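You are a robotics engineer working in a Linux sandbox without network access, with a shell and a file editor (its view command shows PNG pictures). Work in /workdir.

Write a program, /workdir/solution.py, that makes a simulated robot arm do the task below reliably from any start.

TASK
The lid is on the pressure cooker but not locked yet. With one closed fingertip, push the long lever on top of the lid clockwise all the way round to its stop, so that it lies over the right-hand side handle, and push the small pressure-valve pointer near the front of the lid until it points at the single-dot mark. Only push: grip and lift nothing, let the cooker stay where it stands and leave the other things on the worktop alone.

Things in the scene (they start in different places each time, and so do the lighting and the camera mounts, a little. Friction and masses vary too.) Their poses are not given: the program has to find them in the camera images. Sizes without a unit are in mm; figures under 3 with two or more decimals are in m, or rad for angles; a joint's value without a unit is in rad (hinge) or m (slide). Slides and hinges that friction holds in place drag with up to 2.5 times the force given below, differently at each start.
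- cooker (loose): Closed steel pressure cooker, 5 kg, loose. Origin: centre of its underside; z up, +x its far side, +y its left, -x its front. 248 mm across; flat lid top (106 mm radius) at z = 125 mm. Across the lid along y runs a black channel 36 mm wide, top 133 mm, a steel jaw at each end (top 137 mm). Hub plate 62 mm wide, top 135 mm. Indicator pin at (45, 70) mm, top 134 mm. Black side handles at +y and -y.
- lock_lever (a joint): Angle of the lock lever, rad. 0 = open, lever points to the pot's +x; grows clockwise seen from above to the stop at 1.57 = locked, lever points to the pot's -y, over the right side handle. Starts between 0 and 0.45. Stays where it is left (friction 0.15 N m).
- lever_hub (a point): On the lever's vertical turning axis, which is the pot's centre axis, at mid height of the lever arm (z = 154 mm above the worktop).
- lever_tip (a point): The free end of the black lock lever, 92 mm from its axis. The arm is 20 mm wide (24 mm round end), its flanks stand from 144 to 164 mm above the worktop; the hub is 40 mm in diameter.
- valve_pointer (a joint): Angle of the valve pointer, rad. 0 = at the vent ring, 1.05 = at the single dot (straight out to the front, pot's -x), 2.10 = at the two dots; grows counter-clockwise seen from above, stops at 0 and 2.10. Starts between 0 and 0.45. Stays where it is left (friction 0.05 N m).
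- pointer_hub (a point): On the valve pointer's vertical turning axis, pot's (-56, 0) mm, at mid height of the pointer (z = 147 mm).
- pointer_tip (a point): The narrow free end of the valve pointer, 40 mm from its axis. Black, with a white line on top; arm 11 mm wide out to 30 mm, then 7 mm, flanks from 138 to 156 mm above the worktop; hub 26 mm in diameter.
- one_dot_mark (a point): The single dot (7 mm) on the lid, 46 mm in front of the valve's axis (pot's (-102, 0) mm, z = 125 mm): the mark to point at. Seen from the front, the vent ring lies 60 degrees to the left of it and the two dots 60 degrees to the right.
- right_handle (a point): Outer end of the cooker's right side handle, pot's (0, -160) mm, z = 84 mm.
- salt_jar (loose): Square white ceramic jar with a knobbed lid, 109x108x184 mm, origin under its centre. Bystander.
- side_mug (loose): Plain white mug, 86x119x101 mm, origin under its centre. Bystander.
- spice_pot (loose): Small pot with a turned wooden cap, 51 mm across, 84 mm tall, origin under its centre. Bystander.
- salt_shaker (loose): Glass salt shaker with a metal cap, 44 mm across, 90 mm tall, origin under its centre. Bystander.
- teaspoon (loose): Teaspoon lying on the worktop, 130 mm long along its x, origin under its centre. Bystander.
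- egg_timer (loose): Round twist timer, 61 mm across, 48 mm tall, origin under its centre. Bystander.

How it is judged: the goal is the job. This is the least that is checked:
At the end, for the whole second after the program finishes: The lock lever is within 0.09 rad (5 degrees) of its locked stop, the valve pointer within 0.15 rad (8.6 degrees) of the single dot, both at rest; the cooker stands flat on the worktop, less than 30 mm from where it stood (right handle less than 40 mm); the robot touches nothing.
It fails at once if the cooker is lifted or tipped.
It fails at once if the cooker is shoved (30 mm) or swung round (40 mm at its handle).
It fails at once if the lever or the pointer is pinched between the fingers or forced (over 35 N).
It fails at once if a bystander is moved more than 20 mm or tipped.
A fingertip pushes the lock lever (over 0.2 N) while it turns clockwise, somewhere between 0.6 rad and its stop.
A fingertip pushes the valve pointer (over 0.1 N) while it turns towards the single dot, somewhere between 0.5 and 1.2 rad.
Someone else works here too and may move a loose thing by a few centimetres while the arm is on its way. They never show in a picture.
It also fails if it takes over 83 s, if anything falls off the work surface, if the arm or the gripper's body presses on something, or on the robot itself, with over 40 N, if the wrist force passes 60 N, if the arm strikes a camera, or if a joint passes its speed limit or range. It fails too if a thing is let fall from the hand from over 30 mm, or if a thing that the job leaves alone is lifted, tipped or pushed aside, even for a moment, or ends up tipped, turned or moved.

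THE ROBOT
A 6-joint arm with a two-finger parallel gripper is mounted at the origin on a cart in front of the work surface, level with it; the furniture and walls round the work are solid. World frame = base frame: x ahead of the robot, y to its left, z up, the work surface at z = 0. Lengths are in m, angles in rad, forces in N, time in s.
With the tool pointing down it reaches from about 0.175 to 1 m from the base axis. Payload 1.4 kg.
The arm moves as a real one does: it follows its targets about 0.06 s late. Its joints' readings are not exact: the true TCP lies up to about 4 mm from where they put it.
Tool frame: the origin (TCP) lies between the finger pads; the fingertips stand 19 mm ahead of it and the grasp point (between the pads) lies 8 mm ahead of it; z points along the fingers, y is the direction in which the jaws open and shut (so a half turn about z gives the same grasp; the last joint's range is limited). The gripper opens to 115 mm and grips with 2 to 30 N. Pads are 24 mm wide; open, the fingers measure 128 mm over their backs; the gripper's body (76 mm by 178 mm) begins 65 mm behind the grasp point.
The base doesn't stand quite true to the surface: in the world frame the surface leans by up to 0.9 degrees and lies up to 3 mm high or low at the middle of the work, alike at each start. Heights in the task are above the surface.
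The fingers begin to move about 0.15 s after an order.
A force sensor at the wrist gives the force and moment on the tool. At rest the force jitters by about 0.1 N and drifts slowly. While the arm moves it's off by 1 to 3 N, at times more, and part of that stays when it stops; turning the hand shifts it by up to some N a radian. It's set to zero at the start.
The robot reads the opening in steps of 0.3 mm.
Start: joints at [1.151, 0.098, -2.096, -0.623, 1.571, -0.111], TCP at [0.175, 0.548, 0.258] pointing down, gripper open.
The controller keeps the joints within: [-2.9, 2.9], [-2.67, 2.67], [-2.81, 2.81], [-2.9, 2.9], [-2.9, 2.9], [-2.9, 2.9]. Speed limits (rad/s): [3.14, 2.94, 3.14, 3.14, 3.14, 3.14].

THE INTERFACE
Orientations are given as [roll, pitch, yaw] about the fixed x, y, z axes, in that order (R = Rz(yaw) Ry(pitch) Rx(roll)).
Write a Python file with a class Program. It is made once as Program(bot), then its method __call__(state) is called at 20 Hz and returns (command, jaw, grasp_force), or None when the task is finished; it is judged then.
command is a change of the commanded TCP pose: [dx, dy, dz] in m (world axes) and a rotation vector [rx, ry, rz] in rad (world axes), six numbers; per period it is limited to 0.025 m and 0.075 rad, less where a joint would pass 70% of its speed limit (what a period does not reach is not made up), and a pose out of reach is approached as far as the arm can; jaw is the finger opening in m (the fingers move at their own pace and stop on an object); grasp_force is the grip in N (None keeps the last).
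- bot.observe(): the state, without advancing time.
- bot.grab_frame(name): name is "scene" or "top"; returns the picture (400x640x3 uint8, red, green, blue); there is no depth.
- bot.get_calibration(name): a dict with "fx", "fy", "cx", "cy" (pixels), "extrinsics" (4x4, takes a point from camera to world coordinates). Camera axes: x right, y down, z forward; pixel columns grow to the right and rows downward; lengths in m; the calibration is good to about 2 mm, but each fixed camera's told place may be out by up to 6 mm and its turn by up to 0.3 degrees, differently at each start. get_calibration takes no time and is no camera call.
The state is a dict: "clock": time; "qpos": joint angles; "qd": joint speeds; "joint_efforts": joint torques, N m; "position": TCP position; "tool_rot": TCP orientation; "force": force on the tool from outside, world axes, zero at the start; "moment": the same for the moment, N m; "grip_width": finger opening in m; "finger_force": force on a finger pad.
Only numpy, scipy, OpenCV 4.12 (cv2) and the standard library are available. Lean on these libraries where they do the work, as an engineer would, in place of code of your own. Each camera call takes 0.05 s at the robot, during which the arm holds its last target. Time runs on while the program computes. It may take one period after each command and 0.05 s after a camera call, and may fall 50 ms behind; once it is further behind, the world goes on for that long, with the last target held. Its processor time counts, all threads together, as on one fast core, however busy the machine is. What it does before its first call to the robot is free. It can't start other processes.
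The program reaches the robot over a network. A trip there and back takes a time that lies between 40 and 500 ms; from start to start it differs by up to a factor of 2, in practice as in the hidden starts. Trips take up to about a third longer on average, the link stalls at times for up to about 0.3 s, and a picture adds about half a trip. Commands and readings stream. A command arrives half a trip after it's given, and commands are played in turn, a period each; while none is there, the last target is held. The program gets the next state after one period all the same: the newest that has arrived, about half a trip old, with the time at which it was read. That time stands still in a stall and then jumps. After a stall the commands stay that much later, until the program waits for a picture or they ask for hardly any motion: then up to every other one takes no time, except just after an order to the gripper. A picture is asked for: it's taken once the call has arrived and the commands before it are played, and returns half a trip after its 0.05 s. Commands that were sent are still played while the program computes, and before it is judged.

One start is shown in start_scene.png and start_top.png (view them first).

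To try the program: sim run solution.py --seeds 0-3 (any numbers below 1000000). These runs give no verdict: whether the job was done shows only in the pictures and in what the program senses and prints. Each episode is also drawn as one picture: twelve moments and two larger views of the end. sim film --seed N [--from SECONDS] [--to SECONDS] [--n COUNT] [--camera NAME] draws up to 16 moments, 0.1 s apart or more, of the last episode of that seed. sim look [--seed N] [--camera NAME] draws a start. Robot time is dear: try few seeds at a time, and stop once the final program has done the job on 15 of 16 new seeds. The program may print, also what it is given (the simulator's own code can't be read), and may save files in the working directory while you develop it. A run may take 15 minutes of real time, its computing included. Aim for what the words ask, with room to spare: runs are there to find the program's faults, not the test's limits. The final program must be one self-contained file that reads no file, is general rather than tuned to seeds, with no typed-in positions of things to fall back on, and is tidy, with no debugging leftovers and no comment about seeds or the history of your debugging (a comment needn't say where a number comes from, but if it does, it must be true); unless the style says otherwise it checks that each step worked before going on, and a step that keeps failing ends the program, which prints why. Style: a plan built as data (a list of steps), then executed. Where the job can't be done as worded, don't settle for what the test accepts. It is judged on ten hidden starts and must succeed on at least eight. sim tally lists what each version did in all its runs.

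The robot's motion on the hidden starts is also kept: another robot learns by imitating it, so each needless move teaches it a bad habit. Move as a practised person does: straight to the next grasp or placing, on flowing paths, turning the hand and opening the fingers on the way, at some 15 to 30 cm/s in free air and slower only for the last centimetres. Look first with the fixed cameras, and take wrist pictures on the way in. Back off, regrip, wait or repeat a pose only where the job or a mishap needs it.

View /workdir/start_scene.png

View /workdir/start_top.png

```bash
cd /workdir; ls -la; sim --help; nproc; python3 -V
```

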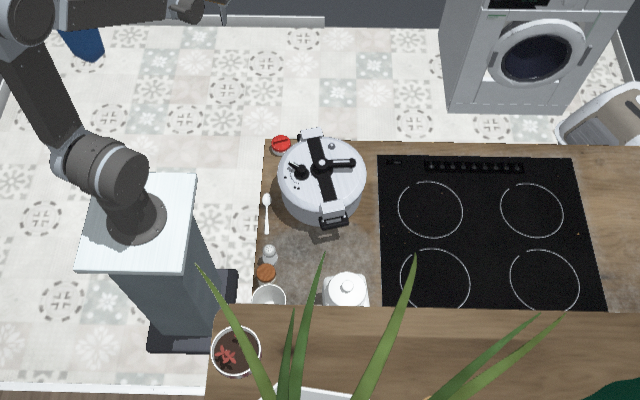

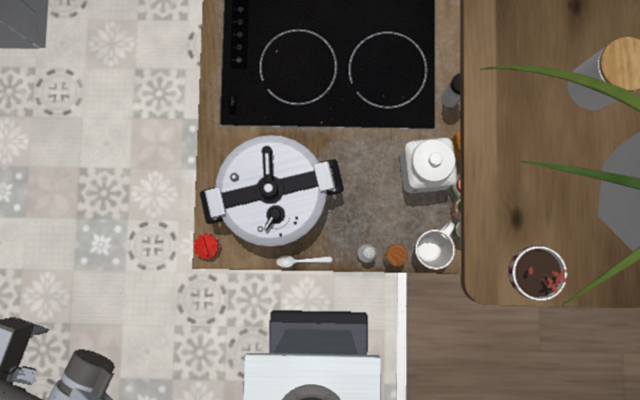

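```text
total 748
drwxr-xr-x  3 agent agent   4096 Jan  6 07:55 .
drwxr-xr-x 23 root  root    4096 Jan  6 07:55 ..
drwxr-xr-x  2 agent agent   4096 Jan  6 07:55 pics
-rw-r--r--  1 agent agent 412722 Jan  1  1970 start_scene.png
-rw-r--r--  1 agent agent 337660 Jan  1  1970 start_top.png
usage: sim [-h] {run,look,film,tally} ...

positional arguments:
  {run,look,film,tally}

options:
  -h, --help            show this help message and exit
4
Python 3.13.15
```

```bash
cd /workdir; for c in run look film tally; do sim $c --help; done; ls pics
cat > probe.py <<'E'
import numpy as np, pickle, cv2, time, os
class Program:
    def __init__(s, bot):
        s.bot=bot
        d={}
        d['s0']=bot.observe()
        for n in ('top','scene'):
            d[n]=bot.grab_frame(n); d[n+'_cal']=bot.get_calibration(n)
            d[n+'_t']=bot.observe()['clock']
        os.makedirs('data',exist_ok=True)
        import zlib
        k=zlib.crc32(d['top'].tobytes())
        pickle.dump(d,open(f'data/{k}.pkl','wb'))
        print(k,{k:v for k,v in d.items() if k not in('top','scene')})
    def __call__(s,st): return None
E
sim run probe.py --seeds 0-1
```

```text
usage: sim run [-h] [--seeds SEEDS] [--film] program

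positional arguments:
  program

options:
  -h, --help     show this help message and exit
  --seeds SEEDS
  --film
usage: sim look [-h] [--seed SEED] [--camera CAMERA]

options:
  -h, --help       show this help message and exit
  --seed SEED
  --camera CAMERA
usage: sim film [-h] [--seed SEED] [--from START] [--to STOP] [--n N]
                [--camera CAMERA]

options:
  -h, --help       show this help message and exit
  --seed SEED
  --from START
  --to STOP
  --n N
  --camera CAMERA
usage: sim tally [-h] [program]

positional arguments:
  program

options:
  -h, --help  show this help message and exit
seed 0: ran (1.77 s)
  peaks (forces smoothed over 0.04 s; joint_speed as a share of its limit): {'wrist_N': 0.02, 'joint_speed': 0.0}
  printed:
    3565489904 {'s0': {'clock': 0.0, 'qpos': array([ 1.15057008,  0.09790829, -2.09568658, -0.62242287,  1.57079539,
           -0.1114555 ]), 'qd': array([ 0.00181256, -0.00114782, -0.00340857, -0.00133554, -0.00337587,
           -0.00021303]), 'joint_efforts': array([ 2.88106519e-01, -2.11872993e+01,  1.51867440e+01, -2.28936790e+00,
            5.69331873e-03,  6.54673187e-03]), 'position': array([0.1747435 , 0.54774047, 0.25746125]), 'tool_rot': array([-3.14155180e+00,  3.73445414e-04,  1.26202559e+00]), 'force': array([0., 0., 0.]), 'moment': array([-4.26964389e-05, -6.00752536e-04,  3.63401457e-04]), 'finger_force': 0.0, 'grip_width': 0.11520399999999999}, 'top_cal': {'fx': 606.5106500604933, 'fy': 606.5106500604933, 'cx': 320.66710002944285, 'cy': 190.5707192681626, 'extrinsics': array([[ 2.63681115e-03, -9.95367620e-01,  9.61059176e-02,
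             4.02016504e-01],
           [-9.99988728e-01, -3.00405751e-03, -3.67677823e-03,
             7.90180109e-04],
           [ 3.94845370e-03, -9.60951393e-02, -9.95364322e-01,
             1.42273135e+00],
           [ 0.00000000e+00,  0.00000000e+00,  0.00000000e+00,
             1.00000000e+00]])}, 'top_t': 0.175, 'scene_cal': {'fx': 544.3725819366746, 'fy': 544.3725819366746, 'cx': 314.43028642952254, 'cy': 206.22882046056742, 'extrinsics': array([[ 0.99935975,  0.03031352, -0.01900463,  0.52561458],
           [ 0.03573454, -0.87193926,  0.48830827, -0.7332296 ],
           [-0.00176854, -0.48867475, -0.87246425,  1.37145667],
           [ 0.        ,  0.        ,  0.        ,  1.        ]])}, 'scene_t': 0.4167}
seed 1: ran (1.97 s)
  peaks (forces smoothed over 0.04 s; joint_speed as a share of its limit): {'wrist_N': 0.02, 'joint_speed': 0.0}
  printed:
    248434518 {'s0': {'clock': 0.0, 'qpos': array([ 1.150596  ,  0.09793205, -2.09572274, -0.62244867,  1.57080272,
           -0.11138692]), 'qd': array([-8.21492992e-04,  7.09010139e-04, -2.84676893e-03,  9.12247506e-05,
            3.95388849e-03,  3.11054651e-03]), 'joint_efforts': array([ 2.91593571e-01, -2.12083855e+01,  1.51947027e+01, -2.28697986e+00,
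            2.34625569e-02,  1.50890543e-02]), 'position': array([0.17472318, 0.54773478, 0.2574329 ]), 'tool_rot': array([-3.14154075e+00,  4.06534771e-04,  1.26198294e+00]), 'force': array([0., 0., 0.]), 'moment': array([0.00696306, 0.00464177, 0.00262376]), 'finger_force': 0.0, 'grip_width': 0.11520399999999999}, 'top_cal': {'fx': 606.5106500604933, 'fy': 606.5106500604933, 'cx': 320.66710002944285, 'cy': 190.5707192681626, 'extrinsics': array([[-0.01938447, -0.99724686,  0.07157469,  0.40185785],
           [-0.99978448,  0.01880208, -0.00880173, -0.00991054],
           [ 0.00743175, -0.07172989, -0.99739641,  1.41826902],
           [ 0.        ,  0.        ,  0.        ,  1.        ]])}, 'top_t': 0.2417, 'scene_cal': {'fx': 544.3725819366746, 'fy': 544.3725819366746, 'cx': 314.43028642952254, 'cy': 206.22882046056742, 'extrinsics': array([[ 9.99521793e-01,  3.09208866e-02, -2.91122516e-04,
             5.41745422e-01],
           [ 2.71225784e-02, -8.72141698e-01,  4.88500996e-01,
            -7.14838502e-01],
           [ 1.48509838e-02, -4.88275288e-01, -8.72563288e-01,
             1.37431931e+00],
           [ 0.00000000e+00,  0.00000000e+00,  0.00000000e+00,
             1.00000000e+00]])}, 'scene_t': 0.55}
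2 run
```

```bash
cd /workdir; sim run probe.py --seeds 2-11 | grep -E "^seed|^    [0-9]+ \{" | cut -c1-40; ls pics data; sim look --seed 0; ls pics
```

```text
seed 2: ran (1.76 s)
    1219979391 {'s0': {'clock': 0.0, 'qp
seed 3: ran (1.8 s)
    4190978652 {'s0': {'clock': 0.0, 'qp
seed 4: ran (2.02 s)
    2813441144 {'s0': {'clock': 0.0, 'qp
seed 5: ran (2.1 s)
    2989642555 {'s0': {'clock': 0.0, 'qp
seed 6: ran (1.88 s)
    3499233597 {'s0': {'clock': 0.0, 'qp
seed 7: ran (1.79 s)
    63223874 {'s0': {'clock': 0.0, 'qpos
seed 8: ran (2.02 s)
    3393923390 {'s0': {'clock': 0.0, 'qp
seed 9: ran (1.89 s)
    2441648021 {'s0': {'clock': 0.0, 'qp
seed 10: ran (2.05 s)
    1544730956 {'s0': {'clock': 0.0, 'qp
seed 11: ran (1.92 s)
    1678917602 {'s0': {'clock': 0.0, 'qp
data:
1219979391.pkl
1544730956.pkl
1678917602.pkl
2441648021.pkl
248434518.pkl
2813441144.pkl
2989642555.pkl
3393923390.pkl
3499233597.pkl
3565489904.pkl
4190978652.pkl
63223874.pkl

pics:
picture: /workdir/pics/look_1.png
look_1.png
```

```bash
cd /workdir/data; i=0; for k in 3565489904 248434518 1219979391 4190978652 2813441144 2989642555 3499233597 63223874 3393923390 2441648021 1544730956 1678917602; do mv $k.pkl s$i.pkl; i=$((i+1)); done; cd ..
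cat > mont.py <<'E'
import pickle,cv2,numpy as np
D=[pickle.load(open(f'data/s{i}.pkl','rb')) for i in range(12)]
for n,(x0,x1,y0,y1) in dict(top=(160,480,80,320),scene=(220,460,90,330)).items():
    ims=[cv2.resize(d[n][y0:y1,x0:x1,::-1],None,fx=1.5,fy=1.5,interpolation=cv2.INTER_CUBIC) for d in D]
    cv2.imwrite(f'pics/m_{n}.png',np.vstack([np.hstack(ims[i:i+4]) for i in (0,4,8)]))
E
python3 mont.py
```

View /workdir/pics/m_top.png

View /workdir/pics/m_scene.png

View /workdir/pics/look_1.png

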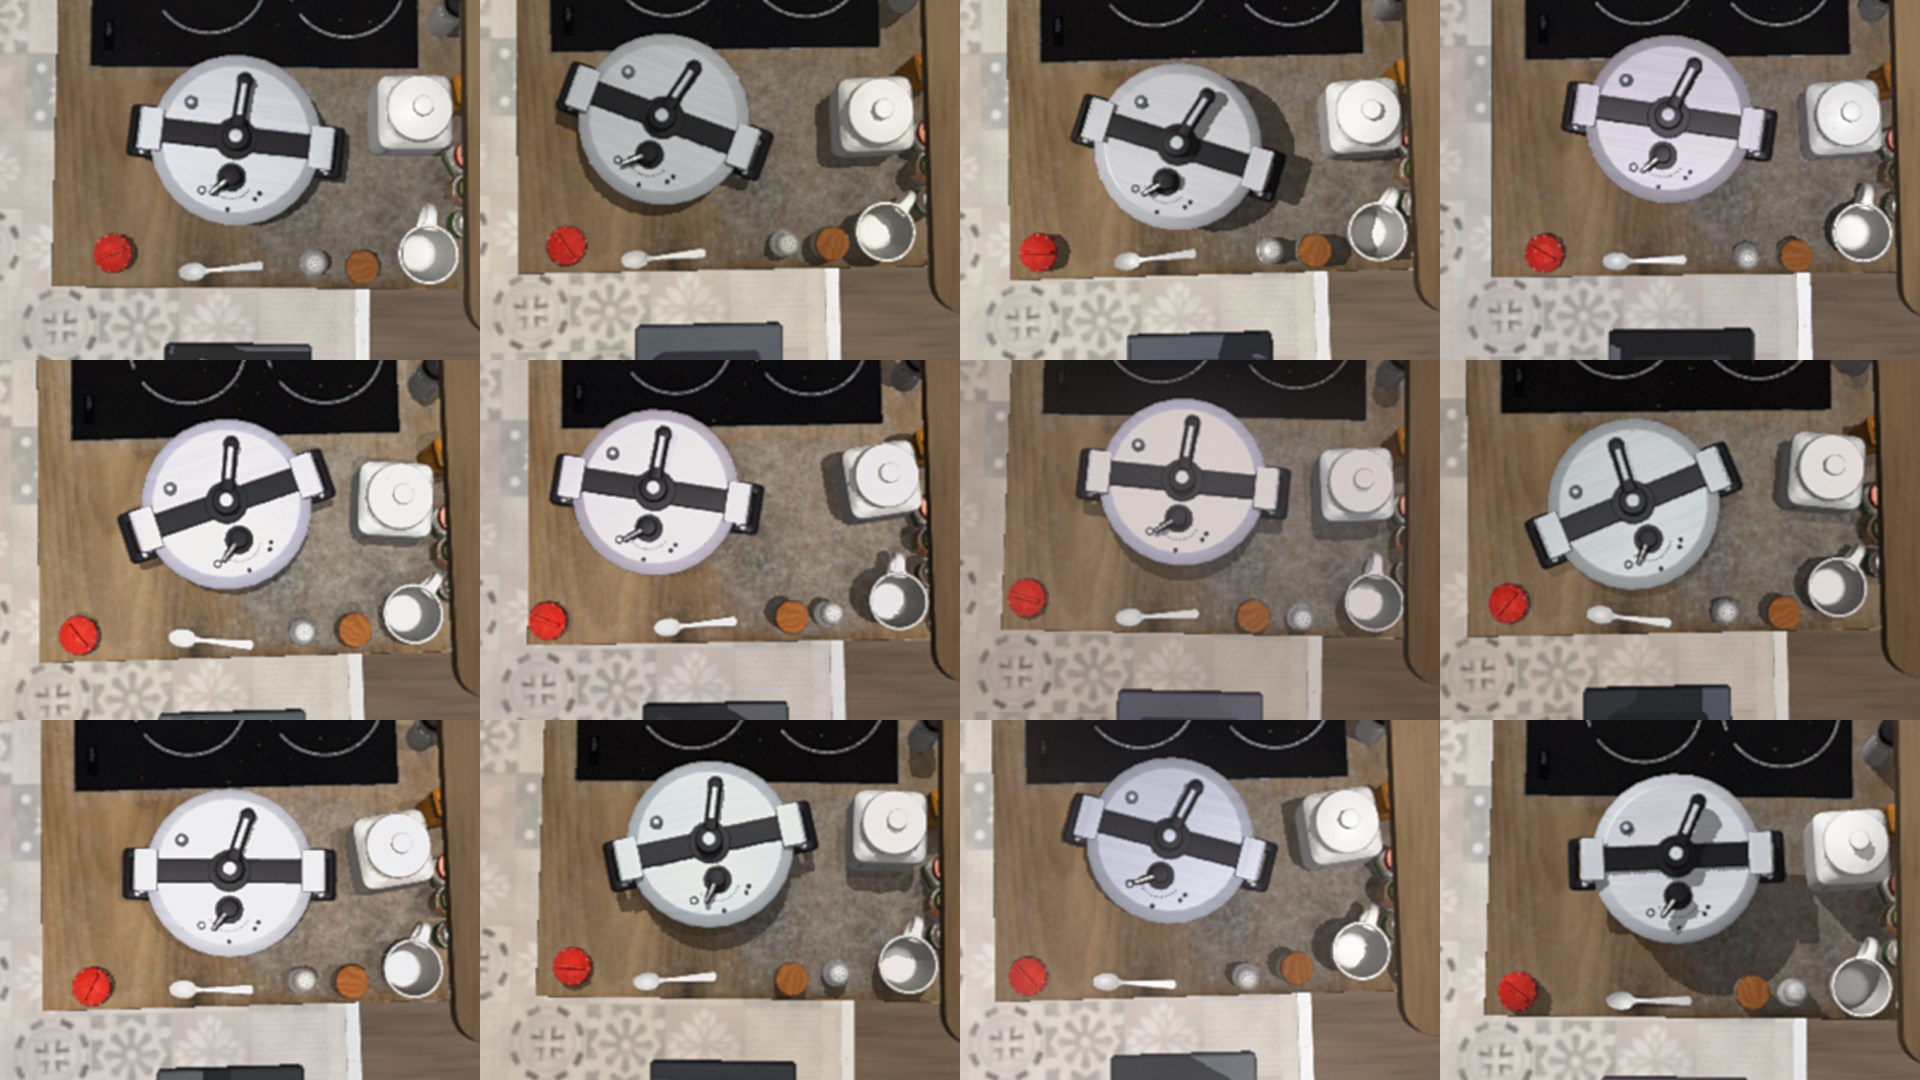

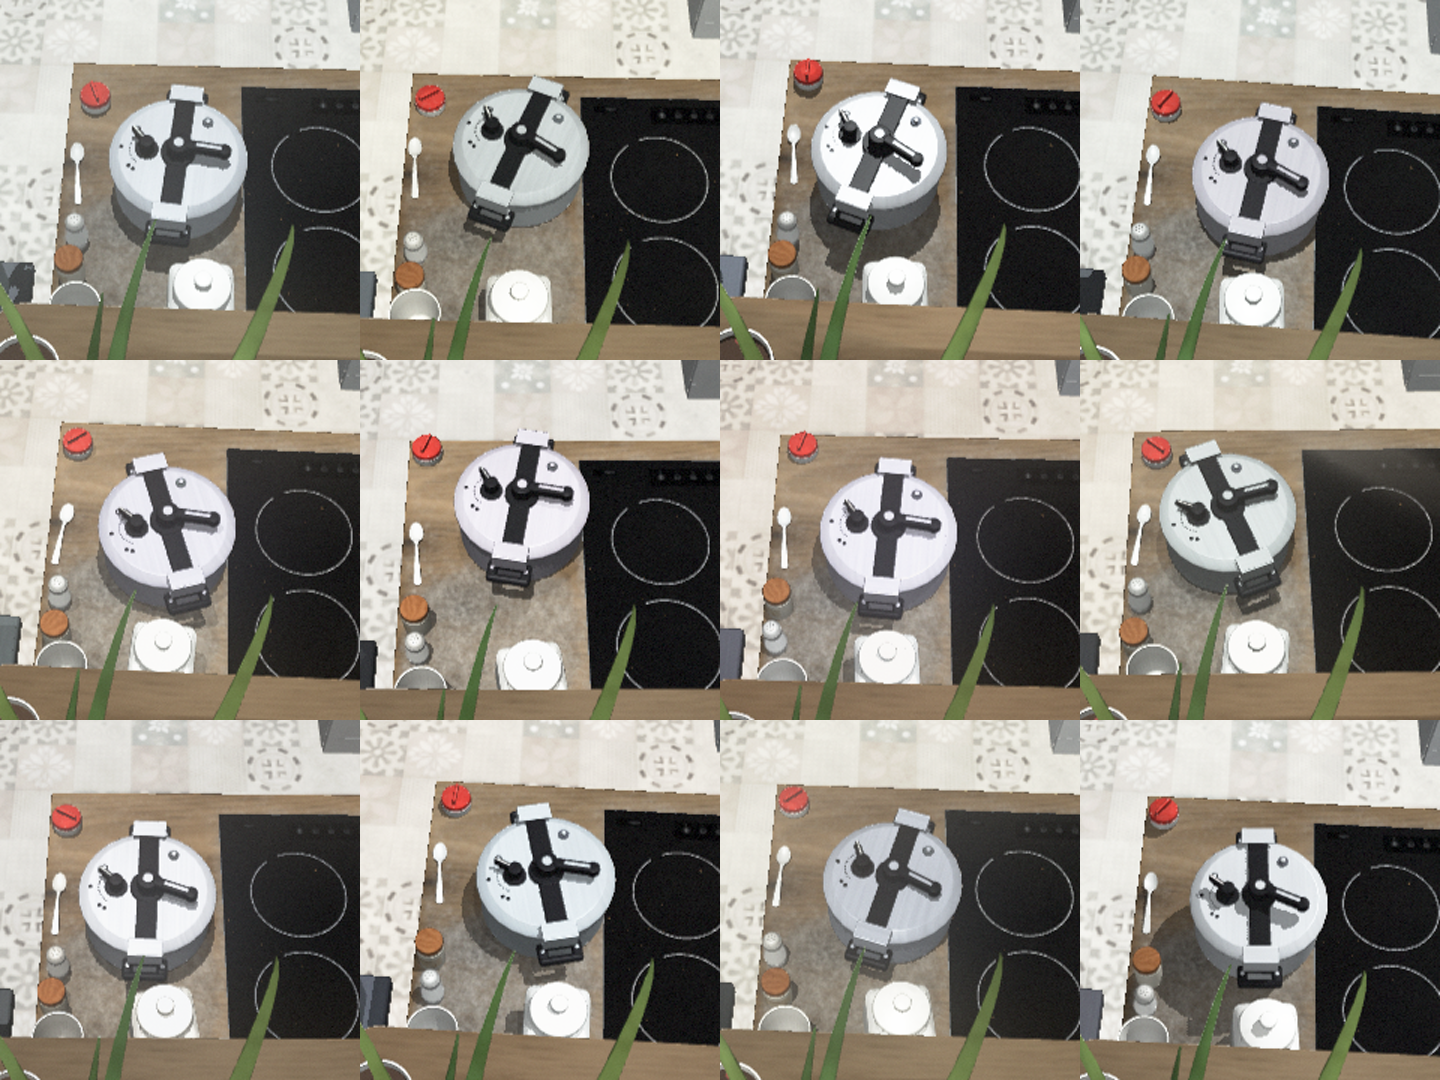

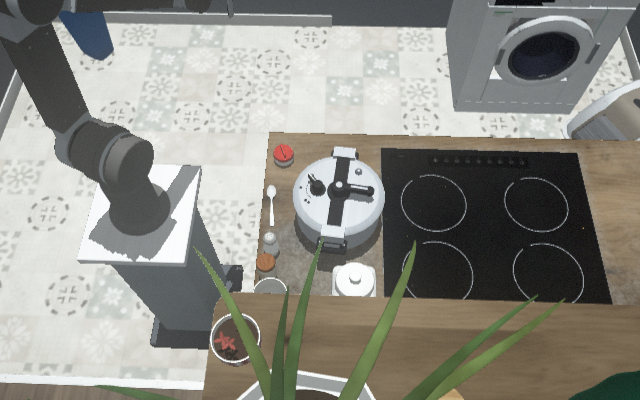

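```bash
cd /workdir; cat > zoom.py <<'E'
import pickle,cv2,numpy as np
D=[pickle.load(open(f'data/s{i}.pkl','rb')) for i in range(12)]
def rect(d,n,c,z,half=0.19,res=0.0005):
    cal=d[n+'_cal'];T=np.linalg.inv(cal['extrinsics'])
    g=np.arange(half,-half,-res)
    X,Y=np.meshgrid(c[0]+g,c[1]+g,indexing='ij')
    P=np.stack([X,Y,X*0+z],-1)@T[:3,:3].T+T[:3,3]
    return cv2.remap(d[n][...,::-1],(P[...,0]/P[...,2]*cal['fx']+cal['cx']).astype('f4'),(P[...,1]/P[...,2]*cal['fy']+cal['cy']).astype('f4'),cv2.INTER_CUBIC)
cv2.imwrite('pics/z.png',np.vstack([np.hstack([rect(D[i],n,(0.52,0.04),0.135) for n in ('top','scene')]) for i in (8,11)]))
E
python3 zoom.py
```

View /workdir/pics/z.png

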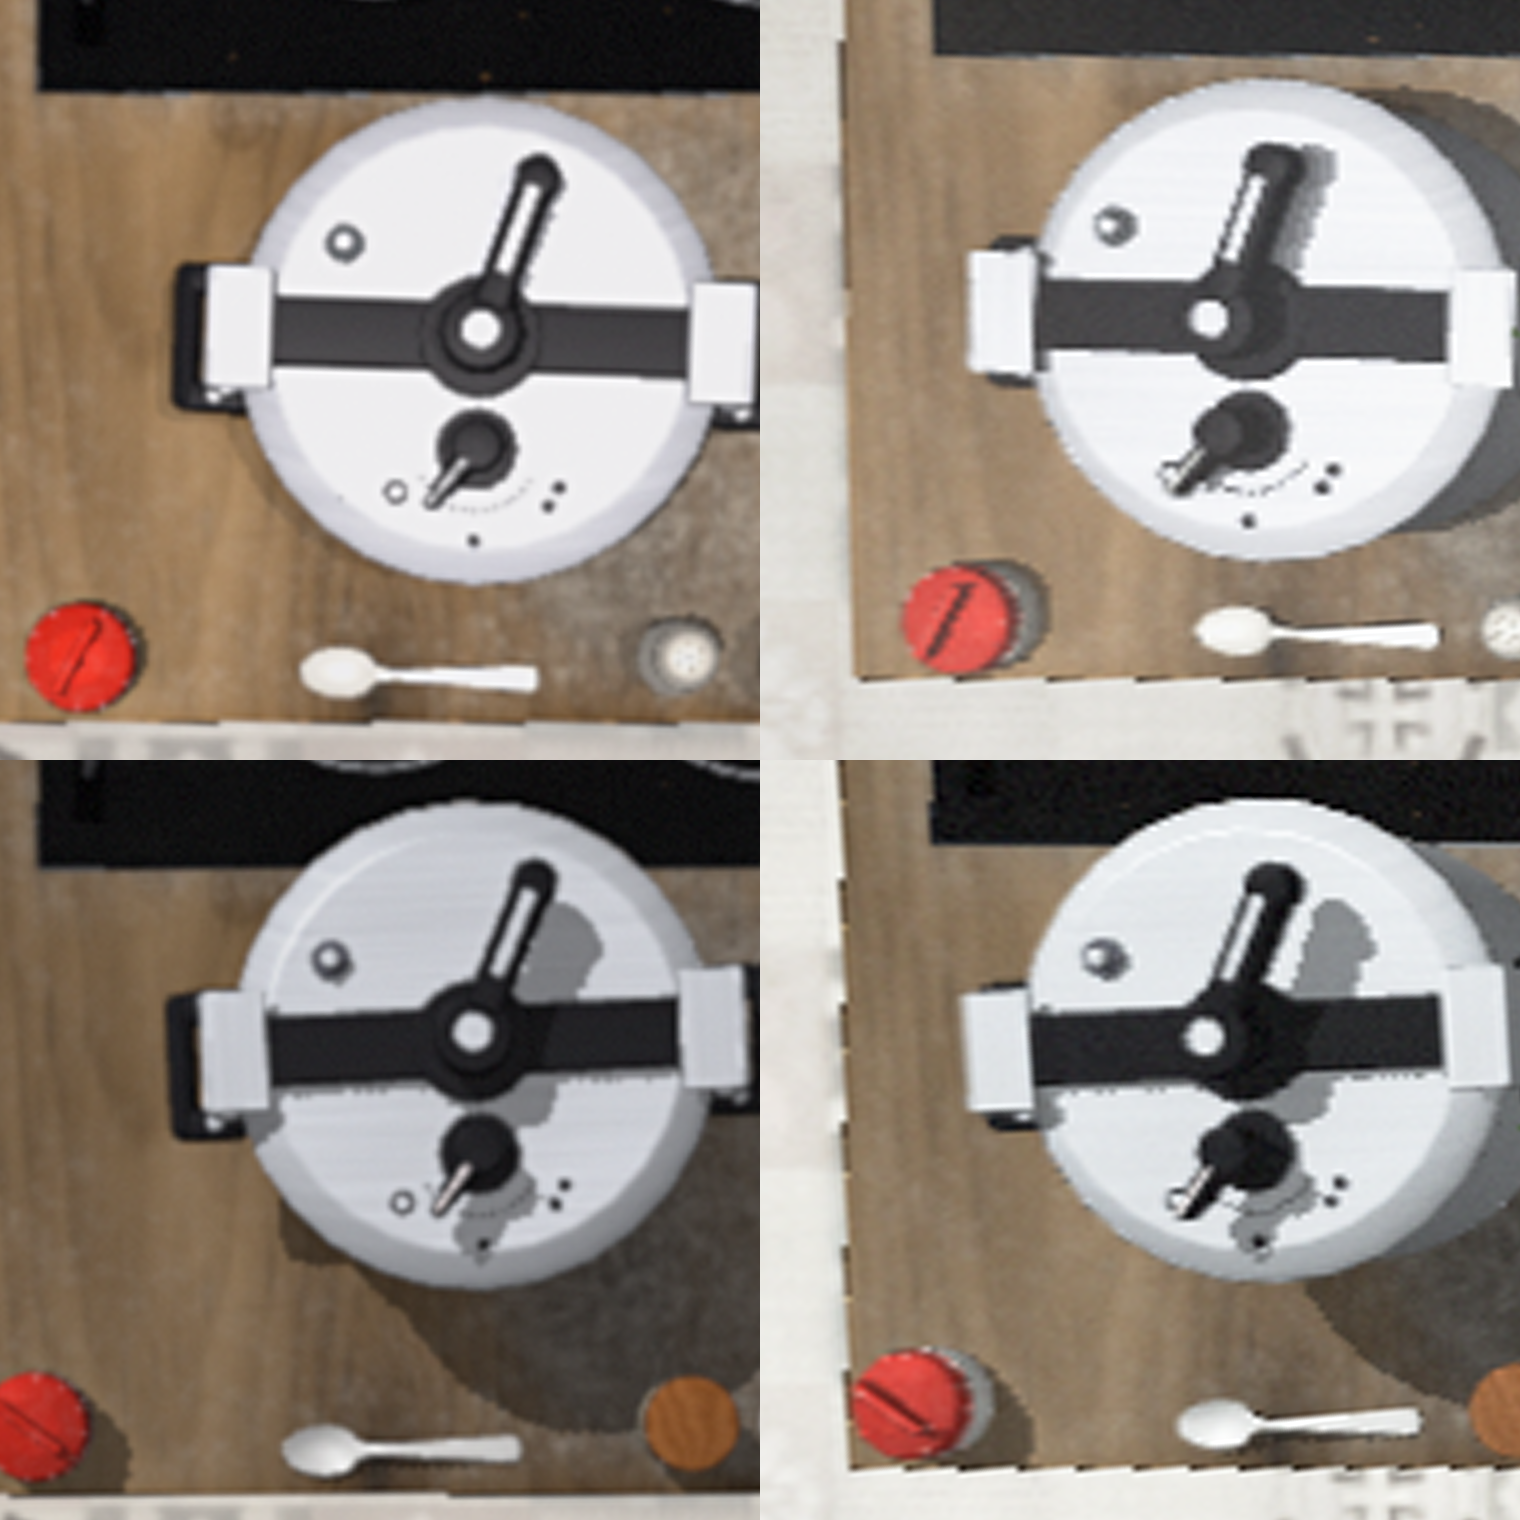

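```bash
cd /workdir; cat > per.py <<'E'
import cv2
import numpy as np
from scipy.optimize import least_squares

cv2.setNumThreads(1)
VALVE = np.array([-0.056, 0.0])
def unit(a): return np.array([np.cos(a), np.sin(a)])
def rot2(a): return np.array([[np.cos(a), -np.sin(a)], [np.sin(a), np.cos(a)]])
def disc(x, y, r): return (np.array([x, y]) + r * unit(np.linspace(0, 2*np.pi, 20, endpoint=False)).T)/1000
def bar(x0, x1, w): return np.array([[x0, -w/2], [x1, -w/2], [x1, w/2], [x0, w/2]])/1000
G=dict(ch=104.,plate=31.,pin=8.,pins=.35,base=19.,basez=134.,hubz=166.,cap=10.,capz=168.,s0=28.,s1=74.,sw=8.,vz=158.,w0=8.,w1=38.,ww=3.,dd=5.,dr=3.,ro=6.,ri=3.5,blur=.7,wz=156.5,endz=165.)
def parts(g):
    return [
 ('vent',disc(46,0,g['ro']),125,125,0),('vent',disc(46,0,g['ri']),125,125,1),
 ('pot',disc(-102,0,3.5),125,125,0),
 ('two',disc(46,g['dd'],g['dr']),125,125,0),('two',disc(46,-g['dd'],g['dr']),125,125,0),
 ('pot',disc(45,70,g['pin']),125,130,g['pins']),
 ('pot',bar(-18,18,2*g['ch']),125,133,0),
 ('pot',bar(-29,29,32)+[0,(g['ch']+16)/1000],137,137,1),('pot',bar(-29,29,32)-[0,(g['ch']+16)/1000],137,137,1),
 ('pot',disc(0,0,g['plate']),125,135,0),
 ('pointer',disc(0,0,g['base']),125,g['basez'],0),
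 ('pointer',disc(0,0,13),134,g['vz'],0),
 ('pointer',bar(0,30,11),138,156,0),('pointer',bar(30,40,7),138,156,0),
 ('pointer',bar(g['w0'],g['w1'],g['ww']),g['wz'],g['wz'],1),
 ('lever',disc(0,0,20),135,g['hubz'],0),('lever',bar(0,80,20),144,164,0),('lever',disc(80,0,12),144,g['endz'],0),
 ('lever',bar(g['s0'],g['s1'],g['sw']),165,165,1),('lever',disc(0,0,g['cap']),g['capz'],g['capz'],1)]
def frames(p):
    x,y,yaw,l,v=p; c=np.array([x,y]); h=c+rot2(yaw)@VALVE; a=yaw+np.pi-1.05
    return dict(pot=(c,yaw),lever=(c,yaw-l),pointer=(h,a+v),vent=(h,a),two=(h,a+2.1))
def proj(cal,P):
    T=cal['extrinsics'];Q=(P-T[:3,3])@T[:3,:3]
    return Q[...,:2]/Q[...,2:]*[cal['fx'],cal['fy']]+[cal['cx'],cal['cy']]
def lift(xy,z): return np.c_[xy,np.full(len(xy),z)]
S=4
def render(cal,p,box,g):
    x0,y0,w,h=box; im=np.full((h*S,w*S),255,np.uint8); F=frames(p)
    for f,o,z0,z1,sh in parts(g):
        c,a=F[f]; xy=c+o@rot2(a).T
        uv=(proj(cal,np.r_[lift(xy,z0/1000),lift(xy,z1/1000)])-[x0,y0]+.5)*S-.5
        cv2.fillConvexPoly(im,cv2.convexHull(np.int32(np.round(uv*16))),int(255*sh),cv2.LINE_8,4)
    im=cv2.resize(im,(w,h),interpolation=cv2.INTER_AREA).astype('f4')/255
    return cv2.GaussianBlur(im,(0,0),g['blur'])
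def prep(img,cal,p,g):
    uv=proj(cal,lift(disc(0,0,110)+p[:2],.128)); box=cv2.boundingRect(np.int32(uv)); x0,y0,w,h=box
    m=np.zeros((h,w),np.uint8); cv2.fillConvexPoly(m,np.int32(np.round(uv-[x0,y0])),1); m=m>0
    I=cv2.cvtColor(img,cv2.COLOR_RGB2GRAY)[y0:y0+h,x0:x0+w].astype('f4')
    lo,hi=np.percentile(I[m],[12,65])
    return box,m,(I-lo)/(hi-lo)
def fit(img,cal,p,g=G):
    for it in range(2):
        box,m,I=prep(img,cal,p,g)
        b=2.0 if it==0 else .5
        def sat(a): return cv2.GaussianBlur(np.clip(a,0,.6),(0,0),b)[m]
        t=sat(I); f=lambda q: sat(render(cal,q,box,g))-t
        st=np.array([.001,.001,.015,.02,.04])
        J=lambda q: np.stack([(f(q+d)-f(q-d))/(2*d.sum()) for d in np.diag(st)],1)
        r=least_squares(f,p,J,x_scale=st,loss='soft_l1',f_scale=.1,max_nfev=10,ftol=1e-3);p=r.x
    return p,r
def rect(img,cal,c,half,res,z=.133):
    gx=np.arange(-half,half,res); X,Y=np.meshgrid(c[0]+gx,c[1]+gx)
    uv=proj(cal,np.stack([X,Y,X*0+z],-1)).astype('f4')
    return cv2.remap(img,uv,None,cv2.INTER_LINEAR)
def coarse(img,cal):
    res=.004;c=np.array([.55,0]);R=rect(cv2.GaussianBlur(cv2.cvtColor(img,cv2.COLOR_RGB2GRAY),(0,0),1),cal,c,.4,res).astype('f4')
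    best=(-1,)
    for yaw in np.arange(-np.pi,np.pi,.1):
        oc=dict(fx=10/res,fy=10/res,cx=19,cy=19,extrinsics=np.array([[1,0,0,0],[0,1,0,0],[0,0,1,-9.867],[0,0,0,1.]]))
        T=render(oc,[0,0,yaw,.22,.22],(0,0,39,39),G)
        _,s,_,l=cv2.minMaxLoc(cv2.matchTemplate(R,T,cv2.TM_CCOEFF_NORMED))
        if s>best[0]: best=(s,np.r_[c-.4+(np.array(l)+19)*res,yaw,.22,.22])
    return best
if __name__=='__main__':
    import pickle,time
    np.set_printoptions(precision=4,suppress=True,linewidth=150)
    out=[];P={}
    for i in range(12):
        d=pickle.load(open(f'data/s{i}.pkl','rb'));t=time.time()
        s,p0=coarse(d['top'],d['top_cal']);t1=time.time();row=[]
        for n in('top','scene'):
            p,r=fit(d[n],d[n+'_cal'],p0);P[i,n]=p
            box,m,I=prep(d[n],d[n+'_cal'],p,G);M=render(d[n+'_cal'],p,box,G)
            row.append(cv2.resize(np.hstack([I*m,M*m,.5+(np.clip(I,0,.6)-np.clip(M,0,.6))*m]),(900,300),interpolation=cv2.INTER_NEAREST))
        print(i,round(s,2),P[i,'top'],P[i,'scene']-P[i,'top'],round(t1-t,2),round(time.time()-t1,2))
        out.append(np.hstack(row))
    pickle.dump(P,open('data/P.pkl','wb'))
    cv2.imwrite('pics/f.png',np.clip(np.vstack([out[k] for k in (0,2,6,11)])*230,0,255))
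E
OMP_NUM_THREADS=1 python3 per.py
```

View /workdir/pics/f.png

```text
0 0.92 [ 0.5673  0.0041 -0.1127  0.0543  0.3172] [-0.0071  0.0048 -0.     -0.026  -0.0559] 0.09 0.25
1 0.97 [ 0.5653  0.0607 -0.37    0.236   0.2405] [ 0.007  -0.0063  0.0038 -0.0135 -0.041 ] 0.08 0.22
2 0.91 [ 0.5438  0.0172 -0.327   0.2822  0.3535] [-0.0069  0.0047  0.0047 -0.038  -0.0686] 0.08 0.25
3 0.92 [ 0.5793  0.0004 -0.1595  0.3386  0.3397] [ 0.0008  0.0008  0.0023  0.0084 -0.0187] 0.08 0.21
4 0.94 [ 0.5658 -0.0053  0.2978  0.4189  0.098 ] [-0.0008 -0.0016  0.0078 -0.0092 -0.0142] 0.08 0.24
5 0.91 [ 0.5706  0.0767 -0.1748  0.0119  0.1638] [ 0.0003 -0.0026  0.007  -0.0032 -0.0291] 0.08 0.19
6 0.94 [ 0.5726  0.0023 -0.0782  0.0817  0.155 ] [ 0.0015  0.0036  0.0023 -0.0342 -0.0547] 0.08 0.28
7 0.93 [0.5389 0.029  0.3784 0.0945 0.3118] [-0.0038  0.0004 -0.0042  0.0026 -0.0507] 0.08 0.22
8 0.96 [ 0.5421 -0.0103 -0.0308  0.3327  0.3708] [ 0.0082 -0.0015 -0.0014 -0.0045  0.0002] 0.08 0.27
9 0.94 [0.5822 0.0167 0.2193 0.3232 0.4129] [-0.0094  0.0048  0.0041 -0.0278 -0.0587] 0.08 0.24
10 0.95 [ 0.5806  0.0075 -0.2828  0.2202  0.0564] [ 0.003   0.0048  0.0013 -0.0005 -0.004 ] 0.08 0.23
11 0.89 [ 0.5696 -0.0069  0.0515  0.4347  0.3877] [ 0.0001 -0.0026  0.0057 -0.0404 -0.0626] 0.08 0.23
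[ WARN:0@4.151] global loadsave.cpp:1063 imwrite_ Unsupported depth image for selected encoder is fallbacked to CV_8U.
```

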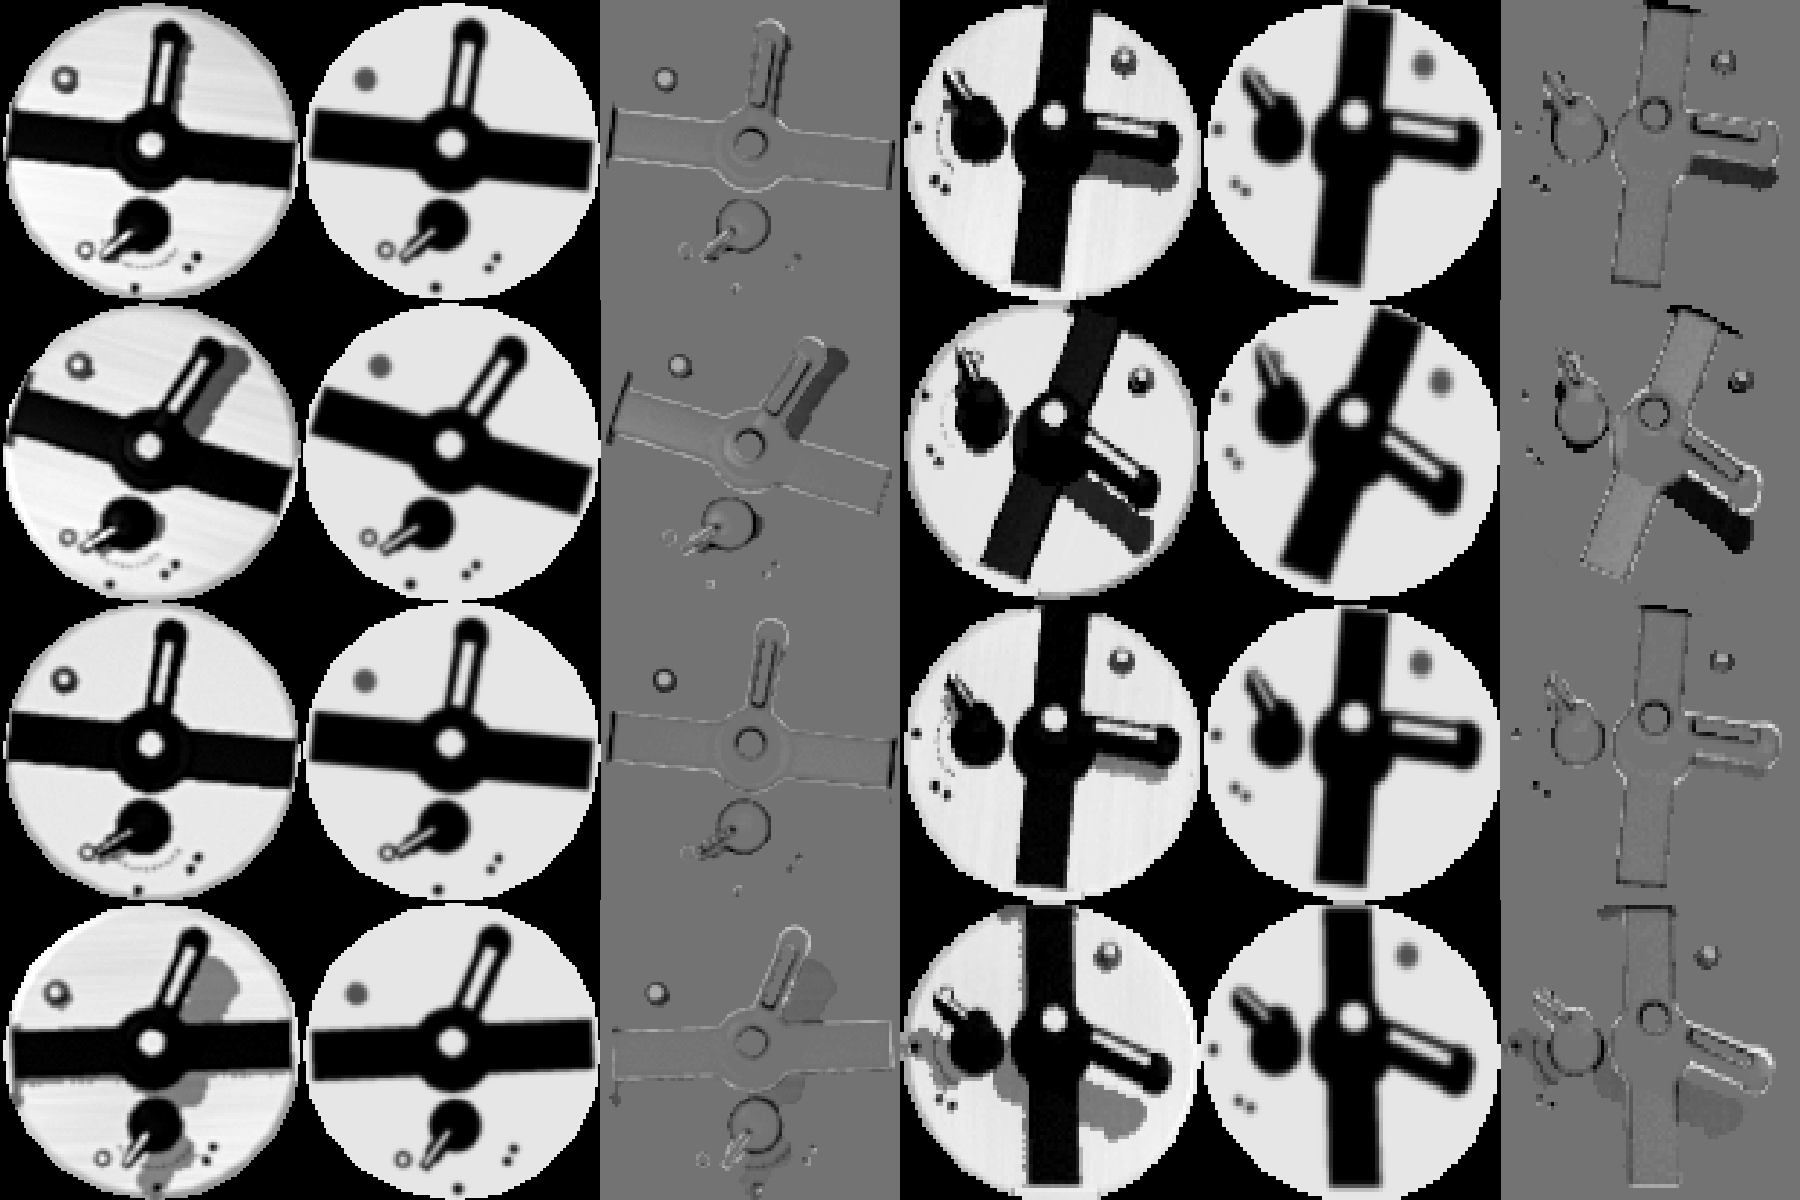

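```bash
cd /workdir; (sed '/^if __name__/,$d' per.py; cat <<'E'
import pickle
from scipy.spatial.transform import Rotation as Rot
class Program:
    def __init__(s,bot):
        s.bot=bot; s.log=[]; s.pics=[]; s.st=bot.observe(); s.tag=''
        s.c=np.r_[s.st['position'],s.st['tool_rot'][2]]; s.gen=s.run()
    def __call__(s,st):
        s.st=st
        try: q=next(s.gen)
        except StopIteration:
            pickle.dump((s.log,s.pics),open('data/run.pkl','wb')); return None
        d=q-s.c; s.c=q.copy(); s.log.append((s.tag,q.copy(),st))
        return np.r_[d[:3],0,0,d[3]],0.0,5.0
    def snap(s,tag):
        r={'tag':tag}
        for n in('top','scene'): r[n]=s.bot.grab_frame(n); r[n+'_cal']=s.bot.get_calibration(n)
        r['st']=s.bot.observe(); s.pics.append(r); return r
    def go(s,q,T):
        a=s.c.copy(); n=int(T*20)
        for k in range(1,n+1):
            u=k/n; yield a+(q-a)*(3*u*u-2*u**3)
    def hold(s,n):
        for k in range(n): yield s.c
    def run(s):
        r=s.snap('start'); _,p0=coarse(r['top'],r['top_cal'])
        a,_=fit(r['top'],r['top_cal'],p0); b,_=fit(r['scene'],r['scene_cal'],p0)
        p=a.copy(); p[:2]=(a[:2]+b[:2])/2; print(a,b)
        def L(l,z=.149):
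            d=p[2]-l; return np.r_[p[:2]+rot2(d)@[.065,.0165],z+.019,d]
        def V(v,z=.142):
            d=p[2]+np.pi-1.05+v; return np.r_[p[:2]+rot2(p[2])@VALVE+rot2(d)@[.035,-.012],z+.019,d-np.pi]
        s.tag='fly'; yield from s.go(L(p[3]-.3,.19),3); yield from s.hold(3); r=s.snap('hover')
        b2,_=fit(r['scene'],r['scene_cal'],b); print(b2)
        if np.linalg.norm(b2[:2]-b[:2])>.004: return
        s.tag='down'; yield from s.go(L(p[3]-.3),.8)
        s.tag='lever'
        for l in np.arange(p[3]-.3,1.3,.04): yield L(l)
        yield from s.hold(3); s.snap('l1.3'); yield from s.hold(3); f0=s.st['force']; s.tag='stop'
        for l in np.arange(l,1.72,.005):
            yield L(l)
            if np.linalg.norm(s.st['force']-f0)>7: break
        print('l',l)
        yield from s.hold(3); s.snap('stop')
        s.tag='hop'; yield from s.go(L(l-.1),.3); yield from s.go(L(l-.1,.19),.6); yield from s.go(V(p[4]-.4,.18),1.3);yield from s.hold(3); s.snap('hover2')
        s.tag='down2'; yield from s.go(V(p[4]-.4),.8); s.tag='ptr'
        for v in np.arange(p[4]-.4,1.0,.04): yield V(v)
        yield from s.hold(3); s.snap('v')
        s.tag='up'; yield from s.go(V(v-.15),.3); yield from s.go(V(v-.15,.2),.6); yield from s.hold(3); s.snap('end')
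E
) > probe2.py; sim run probe2.py --seeds 0; ls pics
```

```text
seed 0: ran (20.06 s, 0.44 s of it while the program computed)
  peaks (forces smoothed over 0.04 s; joint_speed as a share of its limit): {'wrist_N': 9.69, 'joint_speed': 0.27}
  printed:
    [ 0.56730678  0.00413544 -0.11267193  0.05434093  0.31719564] [ 0.56022738  0.00898417 -0.11268771  0.02836693  0.26134353]
    [ 0.5600634   0.00914235 -0.10887766  0.002527    0.23808932]
    l 1.5643409326487412
seed 0 drawn, picture: /workdir/pics/film_13_0.png
1 run
f.png
film_13_0.png
look_1.png
m_scene.png
m_top.png
z.png
```

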